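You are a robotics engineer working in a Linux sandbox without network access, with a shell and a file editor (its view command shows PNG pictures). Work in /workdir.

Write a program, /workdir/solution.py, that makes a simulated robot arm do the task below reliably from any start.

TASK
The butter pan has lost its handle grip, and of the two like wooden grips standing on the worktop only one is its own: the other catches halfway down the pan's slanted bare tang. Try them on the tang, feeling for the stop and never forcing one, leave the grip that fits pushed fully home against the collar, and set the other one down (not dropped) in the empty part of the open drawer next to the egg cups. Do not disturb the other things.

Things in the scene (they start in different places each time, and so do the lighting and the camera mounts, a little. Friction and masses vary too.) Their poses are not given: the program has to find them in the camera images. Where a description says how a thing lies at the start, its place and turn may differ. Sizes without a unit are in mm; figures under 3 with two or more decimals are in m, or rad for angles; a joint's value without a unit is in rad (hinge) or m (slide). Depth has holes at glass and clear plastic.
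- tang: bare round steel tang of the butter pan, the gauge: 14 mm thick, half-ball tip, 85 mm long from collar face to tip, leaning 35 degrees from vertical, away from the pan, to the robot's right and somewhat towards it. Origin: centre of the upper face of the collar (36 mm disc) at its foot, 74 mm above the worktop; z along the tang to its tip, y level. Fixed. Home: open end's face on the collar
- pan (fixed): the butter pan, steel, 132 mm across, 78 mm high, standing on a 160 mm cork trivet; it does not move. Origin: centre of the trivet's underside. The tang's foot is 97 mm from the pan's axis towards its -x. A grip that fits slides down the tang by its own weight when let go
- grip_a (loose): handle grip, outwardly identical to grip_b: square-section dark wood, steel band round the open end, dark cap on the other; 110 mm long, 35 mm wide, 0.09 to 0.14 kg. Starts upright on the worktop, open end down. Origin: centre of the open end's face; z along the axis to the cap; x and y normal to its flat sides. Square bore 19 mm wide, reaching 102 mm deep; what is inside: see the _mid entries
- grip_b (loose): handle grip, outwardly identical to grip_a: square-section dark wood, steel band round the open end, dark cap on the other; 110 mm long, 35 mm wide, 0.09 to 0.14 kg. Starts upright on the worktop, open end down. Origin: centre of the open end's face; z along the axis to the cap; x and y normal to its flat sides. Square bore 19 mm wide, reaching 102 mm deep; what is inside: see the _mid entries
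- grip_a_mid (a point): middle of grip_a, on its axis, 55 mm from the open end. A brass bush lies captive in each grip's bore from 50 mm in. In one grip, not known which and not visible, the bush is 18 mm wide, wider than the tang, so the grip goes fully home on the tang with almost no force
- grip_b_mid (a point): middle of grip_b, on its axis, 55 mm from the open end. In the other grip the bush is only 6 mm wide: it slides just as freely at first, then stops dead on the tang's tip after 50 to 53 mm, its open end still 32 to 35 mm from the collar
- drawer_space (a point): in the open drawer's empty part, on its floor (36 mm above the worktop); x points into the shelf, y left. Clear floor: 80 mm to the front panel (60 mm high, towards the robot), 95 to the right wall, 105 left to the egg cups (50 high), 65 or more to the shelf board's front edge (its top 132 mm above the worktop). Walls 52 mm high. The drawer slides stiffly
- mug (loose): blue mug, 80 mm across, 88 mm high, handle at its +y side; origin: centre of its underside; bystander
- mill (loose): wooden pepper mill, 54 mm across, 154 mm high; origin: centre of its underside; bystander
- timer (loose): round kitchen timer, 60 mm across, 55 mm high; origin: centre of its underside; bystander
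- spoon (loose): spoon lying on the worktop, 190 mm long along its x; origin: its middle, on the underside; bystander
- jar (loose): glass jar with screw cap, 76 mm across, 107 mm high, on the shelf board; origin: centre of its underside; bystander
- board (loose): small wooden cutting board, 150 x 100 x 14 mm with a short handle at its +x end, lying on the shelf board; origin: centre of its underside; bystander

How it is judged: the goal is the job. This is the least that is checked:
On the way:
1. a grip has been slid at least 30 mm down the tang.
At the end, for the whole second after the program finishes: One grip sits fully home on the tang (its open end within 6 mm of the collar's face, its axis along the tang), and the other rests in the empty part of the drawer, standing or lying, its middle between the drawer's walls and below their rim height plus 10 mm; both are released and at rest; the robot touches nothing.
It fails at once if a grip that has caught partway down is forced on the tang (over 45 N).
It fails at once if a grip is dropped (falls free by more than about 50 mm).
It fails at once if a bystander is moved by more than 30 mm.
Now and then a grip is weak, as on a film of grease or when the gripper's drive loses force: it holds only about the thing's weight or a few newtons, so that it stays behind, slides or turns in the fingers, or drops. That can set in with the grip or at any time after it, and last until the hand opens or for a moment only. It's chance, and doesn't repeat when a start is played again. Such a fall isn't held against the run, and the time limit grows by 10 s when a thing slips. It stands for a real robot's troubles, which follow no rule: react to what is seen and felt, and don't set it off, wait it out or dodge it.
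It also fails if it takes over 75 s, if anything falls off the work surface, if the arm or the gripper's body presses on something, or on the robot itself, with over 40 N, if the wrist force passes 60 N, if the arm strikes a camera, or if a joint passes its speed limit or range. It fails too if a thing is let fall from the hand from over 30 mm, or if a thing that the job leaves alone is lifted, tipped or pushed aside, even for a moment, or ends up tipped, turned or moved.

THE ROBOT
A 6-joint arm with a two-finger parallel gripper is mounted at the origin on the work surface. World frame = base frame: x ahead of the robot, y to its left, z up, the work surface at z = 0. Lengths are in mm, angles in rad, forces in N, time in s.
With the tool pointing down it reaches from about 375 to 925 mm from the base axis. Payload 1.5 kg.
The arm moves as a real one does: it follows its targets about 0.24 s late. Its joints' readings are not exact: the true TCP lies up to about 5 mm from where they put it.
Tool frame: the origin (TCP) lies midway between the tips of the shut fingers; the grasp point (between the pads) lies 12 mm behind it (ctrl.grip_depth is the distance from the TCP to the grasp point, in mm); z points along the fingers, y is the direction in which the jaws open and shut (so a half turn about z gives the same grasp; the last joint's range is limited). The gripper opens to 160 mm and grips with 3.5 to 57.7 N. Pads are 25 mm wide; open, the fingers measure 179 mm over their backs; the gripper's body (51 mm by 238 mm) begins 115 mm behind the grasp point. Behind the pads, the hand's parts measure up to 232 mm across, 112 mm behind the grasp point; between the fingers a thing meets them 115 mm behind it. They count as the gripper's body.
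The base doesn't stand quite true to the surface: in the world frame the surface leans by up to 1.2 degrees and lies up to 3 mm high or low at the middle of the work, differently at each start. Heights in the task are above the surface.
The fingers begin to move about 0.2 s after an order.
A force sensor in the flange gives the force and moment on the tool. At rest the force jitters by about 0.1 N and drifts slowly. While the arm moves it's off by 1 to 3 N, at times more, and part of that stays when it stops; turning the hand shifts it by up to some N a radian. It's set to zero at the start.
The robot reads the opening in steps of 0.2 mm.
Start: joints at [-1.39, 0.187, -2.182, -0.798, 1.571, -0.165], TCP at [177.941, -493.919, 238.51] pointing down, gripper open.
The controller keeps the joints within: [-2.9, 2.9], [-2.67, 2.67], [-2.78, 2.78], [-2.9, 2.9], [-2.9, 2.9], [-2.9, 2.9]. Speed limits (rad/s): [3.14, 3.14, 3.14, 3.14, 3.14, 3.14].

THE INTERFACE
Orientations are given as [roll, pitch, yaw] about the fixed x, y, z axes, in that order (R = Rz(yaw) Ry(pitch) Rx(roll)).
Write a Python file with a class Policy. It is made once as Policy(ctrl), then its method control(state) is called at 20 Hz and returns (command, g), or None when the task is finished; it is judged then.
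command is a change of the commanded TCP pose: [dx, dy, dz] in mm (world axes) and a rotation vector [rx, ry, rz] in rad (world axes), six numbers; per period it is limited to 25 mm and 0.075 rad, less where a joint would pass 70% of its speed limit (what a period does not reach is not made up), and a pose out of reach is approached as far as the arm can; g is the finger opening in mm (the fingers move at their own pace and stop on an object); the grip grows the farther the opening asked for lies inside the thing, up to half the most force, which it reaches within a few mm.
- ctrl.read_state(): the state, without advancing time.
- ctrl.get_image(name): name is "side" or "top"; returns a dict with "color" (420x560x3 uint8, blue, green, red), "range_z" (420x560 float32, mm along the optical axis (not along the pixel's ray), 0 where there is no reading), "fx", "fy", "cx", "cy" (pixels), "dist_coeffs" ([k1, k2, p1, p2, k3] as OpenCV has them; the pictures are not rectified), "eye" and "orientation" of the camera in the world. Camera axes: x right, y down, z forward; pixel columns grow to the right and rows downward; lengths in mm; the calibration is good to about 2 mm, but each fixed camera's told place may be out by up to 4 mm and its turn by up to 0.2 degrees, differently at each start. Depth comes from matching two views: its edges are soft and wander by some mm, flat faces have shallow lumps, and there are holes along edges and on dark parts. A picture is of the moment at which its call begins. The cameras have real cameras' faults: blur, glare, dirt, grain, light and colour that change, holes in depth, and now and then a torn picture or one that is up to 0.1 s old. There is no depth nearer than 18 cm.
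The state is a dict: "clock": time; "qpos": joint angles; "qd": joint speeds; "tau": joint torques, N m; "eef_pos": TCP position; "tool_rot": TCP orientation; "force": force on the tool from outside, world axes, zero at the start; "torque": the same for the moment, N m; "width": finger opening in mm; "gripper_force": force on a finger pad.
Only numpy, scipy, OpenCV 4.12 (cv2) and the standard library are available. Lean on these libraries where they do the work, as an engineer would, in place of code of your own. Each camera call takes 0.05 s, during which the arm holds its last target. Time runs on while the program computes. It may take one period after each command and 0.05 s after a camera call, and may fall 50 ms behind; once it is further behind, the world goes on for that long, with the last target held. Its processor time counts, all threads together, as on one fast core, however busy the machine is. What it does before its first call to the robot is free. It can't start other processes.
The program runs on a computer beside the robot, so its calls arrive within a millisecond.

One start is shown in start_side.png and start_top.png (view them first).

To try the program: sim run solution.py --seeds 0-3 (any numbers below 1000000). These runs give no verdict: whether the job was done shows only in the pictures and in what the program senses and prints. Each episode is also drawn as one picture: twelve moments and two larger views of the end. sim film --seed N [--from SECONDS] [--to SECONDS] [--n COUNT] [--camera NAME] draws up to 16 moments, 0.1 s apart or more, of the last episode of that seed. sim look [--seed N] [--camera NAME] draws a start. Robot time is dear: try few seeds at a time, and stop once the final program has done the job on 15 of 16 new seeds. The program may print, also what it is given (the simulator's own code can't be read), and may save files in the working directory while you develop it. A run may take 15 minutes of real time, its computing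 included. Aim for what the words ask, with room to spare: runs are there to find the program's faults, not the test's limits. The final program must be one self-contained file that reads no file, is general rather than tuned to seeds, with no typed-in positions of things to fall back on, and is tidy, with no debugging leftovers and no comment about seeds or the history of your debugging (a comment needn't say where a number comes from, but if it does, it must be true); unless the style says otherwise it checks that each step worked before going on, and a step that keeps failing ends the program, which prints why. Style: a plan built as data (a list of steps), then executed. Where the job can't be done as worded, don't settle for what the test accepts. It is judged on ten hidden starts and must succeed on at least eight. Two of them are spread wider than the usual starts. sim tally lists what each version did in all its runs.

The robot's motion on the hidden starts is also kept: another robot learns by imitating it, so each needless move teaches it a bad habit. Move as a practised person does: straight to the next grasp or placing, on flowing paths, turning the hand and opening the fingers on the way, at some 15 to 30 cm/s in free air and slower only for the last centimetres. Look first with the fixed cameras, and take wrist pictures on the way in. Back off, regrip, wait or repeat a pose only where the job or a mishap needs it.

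View /workdir/start_side.png

View /workdir/start_top.png

```bash
cd /workdir; ls -la; sim --help; sim run --help; sim look --help; nproc; python3 -V
```

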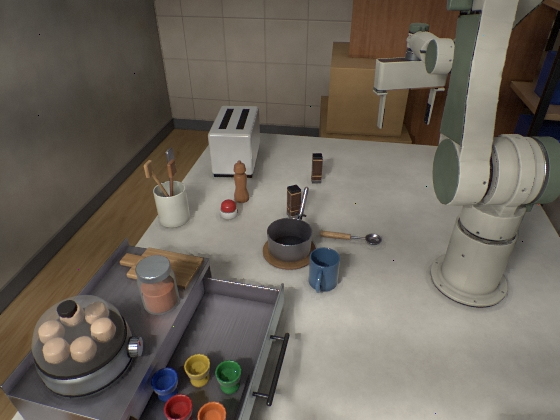

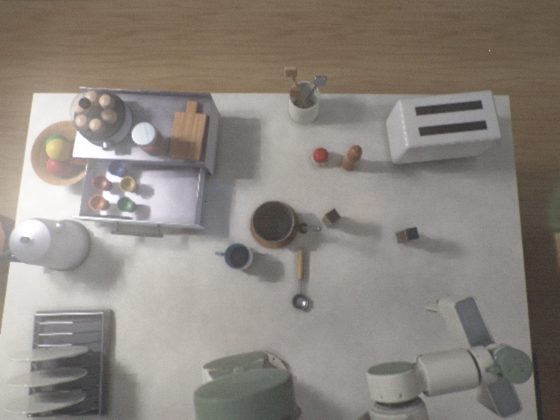

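```text
total 616
drwxr-xr-x  3 agent agent   4096 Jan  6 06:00 .
drwxr-xr-x 23 root  root    4096 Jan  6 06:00 ..
drwxr-xr-x  2 agent agent   4096 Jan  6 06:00 pics
-rw-r--r--  1 agent agent 303274 Jan  1  1970 start_side.png
-rw-r--r--  1 agent agent 307922 Jan  1  1970 start_top.png
usage: sim [-h] {run,look,film,tally} ...

positional arguments:
  {run,look,film,tally}

options:
  -h, --help            show this help message and exit
usage: sim run [-h] [--seeds SEEDS] [--film] program

positional arguments:
  program

options:
  -h, --help     show this help message and exit
  --seeds SEEDS
  --film
usage: sim look [-h] [--seed SEED] [--camera CAMERA]

options:
  -h, --help       show this help message and exit
  --seed SEED
  --camera CAMERA
4
Python 3.13.15
```

```bash
cd /workdir; mkdir -p data; cat > cap.py <<'E'
import numpy as np, pickle, os, time
class Policy:
    def __init__(s, ctrl):
        s.c=ctrl
    def control(s, st):
        d={'state':st,'imgs':[]}
        for i in range(4):
            for n in ('side','top'):
                im=s.c.get_image(n); im['name']=n; d['imgs'].append(im)
        k=len(os.listdir('data'))
        pickle.dump(d,open(f'data/c{k}.pkl','wb'))
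        print(k,st, s.c.grip_depth,[a for a in dir(s.c) if a[0]!='_'])
        for im in d['imgs'][:2]: print({a:b for a,b in im.items() if a not in('color','range_z')})
        return None
E
sim run cap.py --seeds 0-7; ls data pics; sim film --help; sim tally
```

```text
seed 0: ran (1.7 s)
  peaks (forces smoothed over 0.04 s; joint_speed as a share of its limit): {'wrist_N': 0.03, 'joint_speed': 0.0}
  printed:
    3 {'clock': 0.0, 'qpos': array([-1.39014984,  0.19241407, -2.18157465, -0.79192867,  1.57081082,
           -0.16520479]), 'qd': array([ 1.99954603e-03, -1.18850333e-03, -3.34101732e-03, -1.64807457e-03,
           -3.53959539e-03,  2.17739160e-05]), 'tau': array([-1.90212323e-01, -3.14434193e+01,  2.16157382e+01, -4.98412655e+00,
           -8.71451395e-03,  1.36727027e-03]), 'eef_pos': array([ 177.57475087, -491.75374966,  234.49689604]), 'tool_rot': array([-3.13972592,  0.01110797, -1.22493476]), 'force': array([0., 0., 0.]), 'torque': array([-4.26964389e-05, -6.00752536e-04,  3.63401457e-04]), 'gripper_force': 0.0, 'width': 160.024} 11.5 ['MotionError', 'get_image', 'grip_depth', 'read_state']
    {'fx': 405.2241666666667, 'fy': 405.0491666666667, 'cx': 279.6808333333333, 'cy': 214.36499999999998, 'dist_coeffs': array([-7.390e-03, -5.318e-02, -5.800e-04,  2.000e-05,  3.621e-02]), 'eye': array([355.15249803, 852.40280399, 784.40242225]), 'orientation': array([-2.18247314, -0.01379411, -2.93661784]), 'name': 'side'}
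    {'fx': 381.2375, 'fy': 380.76500000000004, 'cx': 283.7525, 'cy': 210.59375, 'dist_coeffs': array([-0.05472,  0.05893, -0.00073,  0.0007 , -0.01938]), 'eye': array([ 329.86619545, -111.40687262, 1225.78204809]), 'orientation': array([-2.95532828,  0.00919328, -1.57667163]), 'name': 'top'}
seed 1: ran (1.7 s)
  peaks (forces smoothed over 0.04 s; joint_speed as a share of its limit): {'wrist_N': 0.43, 'joint_speed': 0.0}
  printed:
    0 {'clock': 0.0, 'qpos': array([-1.390346  ,  0.19235347, -2.18945968, -0.79184025,  1.57067966,
           -0.16519651]), 'qd': array([-0.00088131,  0.00015747, -0.00172051, -0.00172379,  0.0039383 ,
            0.00320129]), 'tau': array([ 5.01212963e-01, -3.15232978e+01,  1.94059593e+01, -5.08751858e+00,
            4.08677207e-02,  6.37849573e-03]), 'eef_pos': array([ 176.70438156, -487.74760101,  231.09427967]), 'tool_rot': array([-3.13855384,  0.01893467, -1.2251196 ]), 'force': array([0., 0., 0.]), 'torque': array([0.00696306, 0.00464177, 0.00262376]), 'gripper_force': 0.0, 'width': 160.024} 11.5 ['MotionError', 'get_image', 'grip_depth', 'read_state']
    {'fx': 405.2241666666667, 'fy': 405.0491666666667, 'cx': 279.6808333333333, 'cy': 214.36499999999998, 'dist_coeffs': array([-7.390e-03, -5.318e-02, -5.800e-04,  2.000e-05,  3.621e-02]), 'eye': array([367.41661742, 876.47434069, 786.99476658]), 'orientation': array([-2.18215643e+00,  1.97510968e-03, -2.96403205e+00]), 'name': 'side'}
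    {'fx': 381.2375, 'fy': 380.76500000000004, 'cx': 283.7525, 'cy': 210.59375, 'dist_coeffs': array([-0.05472,  0.05893, -0.00073,  0.0007 , -0.01938]), 'eye': array([ 335.07964762,  -86.57552796, 1249.19730727]), 'orientation': array([-2.96337290e+00,  1.85556205e-03, -1.59072261e+00]), 'name': 'top'}
seed 2: ran (1.7 s)
  peaks (forces smoothed over 0.04 s; joint_speed as a share of its limit): {'wrist_N': 0.44, 'joint_speed': 0.0}
  printed:
    2 {'clock': 0.0, 'qpos': array([-1.39010527,  0.19227796, -2.18954228, -0.79186451,  1.57087165,
           -0.16519556]), 'qd': array([-0.00147799, -0.00232171,  0.00432677,  0.0006883 ,  0.00179441,
           -0.00322624]), 'tau': array([-3.51581376e-01, -3.10842551e+01,  1.95970709e+01, -5.10155648e+00,
           -1.74288414e-02, -6.66930413e-03]), 'eef_pos': array([ 176.86871899, -487.66792553,  231.1021755 ]), 'tool_rot': array([-3.13836731,  0.01888615, -1.22487997]), 'force': array([0., 0., 0.]), 'torque': array([-0.00010689,  0.00101158,  0.00076283]), 'gripper_force': 0.0, 'width': 160.024} 11.5 ['MotionError', 'get_image', 'grip_depth', 'read_state']
    {'fx': 405.2241666666667, 'fy': 405.0491666666667, 'cx': 279.6808333333333, 'cy': 214.36499999999998, 'dist_coeffs': array([-7.390e-03, -5.318e-02, -5.800e-04,  2.000e-05,  3.621e-02]), 'eye': array([347.26280368, 867.03641659, 818.81573232]), 'orientation': array([-2.19692184e+00,  2.16684300e-03, -2.93187254e+00]), 'name': 'side'}
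    {'fx': 381.2375, 'fy': 380.76500000000004, 'cx': 283.7525, 'cy': 210.59375, 'dist_coeffs': array([-0.05472,  0.05893, -0.00073,  0.0007 , -0.01938]), 'eye': array([ 319.69411628,  -87.35334714, 1247.72905222]), 'orientation': array([-2.94888563, -0.01455495, -1.55617119]), 'name': 'top'}
seed 3: ran (1.7 s)
  peaks (forces smoothed over 0.04 s; joint_speed as a share of its limit): {'wrist_N': 0.43, 'joint_speed': 0.0}
  printed:
    1 {'clock': 0.0, 'qpos': array([-1.39002617,  0.19235972, -2.18946523, -0.79185175,  1.57097165,
           -0.16519949]), 'qd': array([-0.00233802,  0.00144187,  0.0015314 ,  0.00176895, -0.00131705,
           -0.00200749]), 'tau': array([-6.51899721e-01, -3.15695027e+01,  1.94057135e+01, -5.07078838e+00,
           -3.61689031e-02, -9.80354853e-04]), 'eef_pos': array([ 176.93934399, -487.67626264,  231.09100807]), 'tool_rot': array([-3.13826573,  0.01888693, -1.22479694]), 'force': array([0., 0., 0.]), 'torque': array([-0.00548163,  0.00085857,  0.00417879]), 'gripper_force': 0.0, 'width': 160.024} 11.5 ['MotionError', 'get_image', 'grip_depth', 'read_state']
    {'fx': 405.2241666666667, 'fy': 405.0491666666667, 'cx': 279.6808333333333, 'cy': 214.36499999999998, 'dist_coeffs': array([-7.390e-03, -5.318e-02, -5.800e-04,  2.000e-05,  3.621e-02]), 'eye': array([319.18031679, 878.57856904, 769.99196632]), 'orientation': array([-2.14770405,  0.01176151, -2.94242954]), 'name': 'side'}
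    {'fx': 381.2375, 'fy': 380.76500000000004, 'cx': 283.7525, 'cy': 210.59375, 'dist_coeffs': array([-0.05472,  0.05893, -0.00073,  0.0007 , -0.01938]), 'eye': array([ 312.59551151,  -94.13364896, 1243.72050535]), 'orientation': array([-2.96152977,  0.01291255, -1.54752824]), 'name': 'top'}
seed 4: ran (1.7 s)
  peaks (forces smoothed over 0.04 s; joint_speed as a share of its limit): {'wrist_N': 0.44, 'joint_speed': 0.0}
  printed:
    4 {'clock': 0.0, 'qpos': array([-1.39032172,  0.19237826, -2.18943539, -0.79184366,  1.57069935,
           -0.16519805]), 'qd': array([-0.00089391,  0.00032003,  0.00038467, -0.00309694, -0.00194818,
            0.00040569]), 'tau': array([ 4.12595850e-01, -3.16779354e+01,  1.93449083e+01, -5.07988852e+00,
            2.40897175e-02, -4.04161894e-03]), 'eef_pos': array([ 176.72351909, -487.75308785,  231.09276211]), 'tool_rot': array([-3.13853487,  0.01892854, -1.2250938 ]), 'force': array([0., 0., 0.]), 'torque': array([ 0.0009724 , -0.00181871,  0.00851067]), 'gripper_force': 0.0, 'width': 160.024} 11.5 ['MotionError', 'get_image', 'grip_depth', 'read_state']
    {'fx': 405.2241666666667, 'fy': 405.0491666666667, 'cx': 279.6808333333333, 'cy': 214.36499999999998, 'dist_coeffs': array([-7.390e-03, -5.318e-02, -5.800e-04,  2.000e-05,  3.621e-02]), 'eye': array([379.54071583, 851.98607615, 801.3361374 ]), 'orientation': array([-2.18933338, -0.01702698, -2.98234285]), 'name': 'side'}
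    {'fx': 381.2375, 'fy': 380.76500000000004, 'cx': 283.7525, 'cy': 210.59375, 'dist_coeffs': array([-0.05472,  0.05893, -0.00073,  0.0007 , -0.01938]), 'eye': array([ 329.78632695,  -96.33396869, 1255.62556374]), 'orientation': array([-2.95708591,  0.00962388, -1.55783256]), 'name': 'top'}
seed 5: ran (1.8 s, 0.1 s of it while the program computed)
  peaks (forces smoothed over 0.04 s; joint_speed as a share of its limit): {'wrist_N': 0.42, 'joint_speed': 0.0}
  printed:
    5 {'clock': 0.0, 'qpos': array([-1.39011915,  0.19224547, -2.18957232, -0.79185957,  1.57085771,
           -0.16520217]), 'qd': array([ 0.00074946,  0.00355027, -0.00035796, -0.00460969,  0.0004428 ,
           -0.00020661]), 'tau': array([-4.67044001e-01, -3.09295656e+01,  1.96563814e+01, -5.10268230e+00,
           -2.17055737e-02,  3.24211104e-03]), 'eef_pos': array([ 176.85574973, -487.65777538,  231.10484322]), 'tool_rot': array([-3.13838052,  0.01889089, -1.22488722]), 'force': array([0., 0., 0.]), 'torque': array([-0.00819059, -0.00288072, -0.00069877]), 'gripper_force': 0.0, 'width': 160.024} 11.5 ['MotionError', 'get_image', 'grip_depth', 'read_state']
    {'fx': 405.2241666666667, 'fy': 405.0491666666667, 'cx': 279.6808333333333, 'cy': 214.36499999999998, 'dist_coeffs': array([-7.390e-03, -5.318e-02, -5.800e-04,  2.000e-05,  3.621e-02]), 'eye': array([338.81969228, 858.79625497, 805.27457132]), 'orientation': array([-2.18108904,  0.0250142 , -2.95710384]), 'name': 'side'}
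    {'fx': 381.2375, 'fy': 380.76500000000004, 'cx': 283.7525, 'cy': 210.59375, 'dist_coeffs': array([-0.05472,  0.05893, -0.00073,  0.0007 , -0.01938]), 'eye': array([ 323.78331077,  -96.70295863, 1236.46761342]), 'orientation': array([-2.95987077e+00,  6.43092715e-04, -1.58547965e+00]), 'name': 'top'}
seed 6: ran (1.7 s)
  peaks (forces smoothed over 0.04 s; joint_speed as a share of its limit): {'wrist_N': 0.03, 'joint_speed': 0.0}
  printed:
    6 {'clock': 0.0, 'qpos': array([-1.39029881,  0.19244655, -2.18157744, -0.79190193,  1.5706767 ,
           -0.16519639]), 'qd': array([-0.00232668,  0.00339682,  0.00067145, -0.00227592, -0.00121377,
            0.00102922]), 'tau': array([ 2.82531340e-01, -3.16616729e+01,  2.15278043e+01, -4.96531104e+00,
            3.37369934e-02,  3.01454676e-03]), 'eef_pos': array([ 177.46297948, -491.77474422,  234.47349637]), 'tool_rot': array([-3.13984811,  0.01119121, -1.22509198]), 'force': array([0., 0., 0.]), 'torque': array([ 0.00101307, -0.00548127,  0.00377954]), 'gripper_force': 0.0, 'width': 160.024} 11.5 ['MotionError', 'get_image', 'grip_depth', 'read_state']
    {'fx': 405.2241666666667, 'fy': 405.0491666666667, 'cx': 279.6808333333333, 'cy': 214.36499999999998, 'dist_coeffs': array([-7.390e-03, -5.318e-02, -5.800e-04,  2.000e-05,  3.621e-02]), 'eye': array([367.08042499, 857.021537  , 790.98554609]), 'orientation': array([-2.16696836, -0.03451506, -2.95274379]), 'name': 'side'}
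    {'fx': 381.2375, 'fy': 380.76500000000004, 'cx': 283.7525, 'cy': 210.59375, 'dist_coeffs': array([-0.05472,  0.05893, -0.00073,  0.0007 , -0.01938]), 'eye': array([ 369.06233469, -106.26112134, 1243.00850392]), 'orientation': array([-2.98610643e+00,  1.13833683e-03, -1.55895853e+00]), 'name': 'top'}
seed 7: ran (1.7 s)
  peaks (forces smoothed over 0.04 s; joint_speed as a share of its limit): {'wrist_N': 0.12, 'joint_speed': 0.0}
  printed:
    7 {'clock': 0.0, 'qpos': array([-1.3900534 ,  0.18706746, -2.18973034, -0.7919103 ,  1.57093278,
           -0.16520236]), 'qd': array([-0.0018866 ,  0.00063774, -0.00091893,  0.0013925 ,  0.00293045,
           -0.00212956]), 'tau': array([-5.58739330e-01, -3.39908169e+01,  1.97718014e+01, -5.00253105e+00,
           -3.76553969e-02, -1.14985133e-02]), 'eef_pos': array([ 176.99564325, -488.12132401,  233.6965664 ]), 'tool_rot': array([-3.13914059,  0.01387687, -1.22483498]), 'force': array([0., 0., 0.]), 'torque': array([ 0.00645927, -0.00225143, -0.00596387]), 'gripper_force': 0.0, 'width': 160.024} 11.5 ['MotionError', 'get_image', 'grip_depth', 'read_state']
    {'fx': 405.2241666666667, 'fy': 405.0491666666667, 'cx': 279.6808333333333, 'cy': 214.36499999999998, 'dist_coeffs': array([-7.390e-03, -5.318e-02, -5.800e-04,  2.000e-05,  3.621e-02]), 'eye': array([329.46210574, 842.74255514, 805.11037142]), 'orientation': array([-2.21542836,  0.03547966, -2.95963997]), 'name': 'side'}
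    {'fx': 381.2375, 'fy': 380.76500000000004, 'cx': 283.7525, 'cy': 210.59375, 'dist_coeffs': array([-0.05472,  0.05893, -0.00073,  0.0007 , -0.01938]), 'eye': array([ 300.19544276, -116.27239679, 1228.34635238]), 'orientation': array([-2.93393302,  0.02736041, -1.54211891]), 'name': 'top'}
8 run
data:
c0.pkl
c1.pkl
c2.pkl
c3.pkl
c4.pkl
c5.pkl
c6.pkl
c7.pkl

pics:
usage: sim film [-h] [--seed SEED] [--from START] [--to STOP] [--n N]
                [--camera CAMERA]

options:
  -h, --help       show this help message and exit
  --seed SEED
  --from START
  --to STOP
  --n N
  --camera CAMERA
version 1, cap.py: 8 runs, on seeds 0-7; peak wrist force 0 N, highest fall 0 mm, largest shift of a thing to be left alone 0 mm
The program as it stands hasn't run.
```

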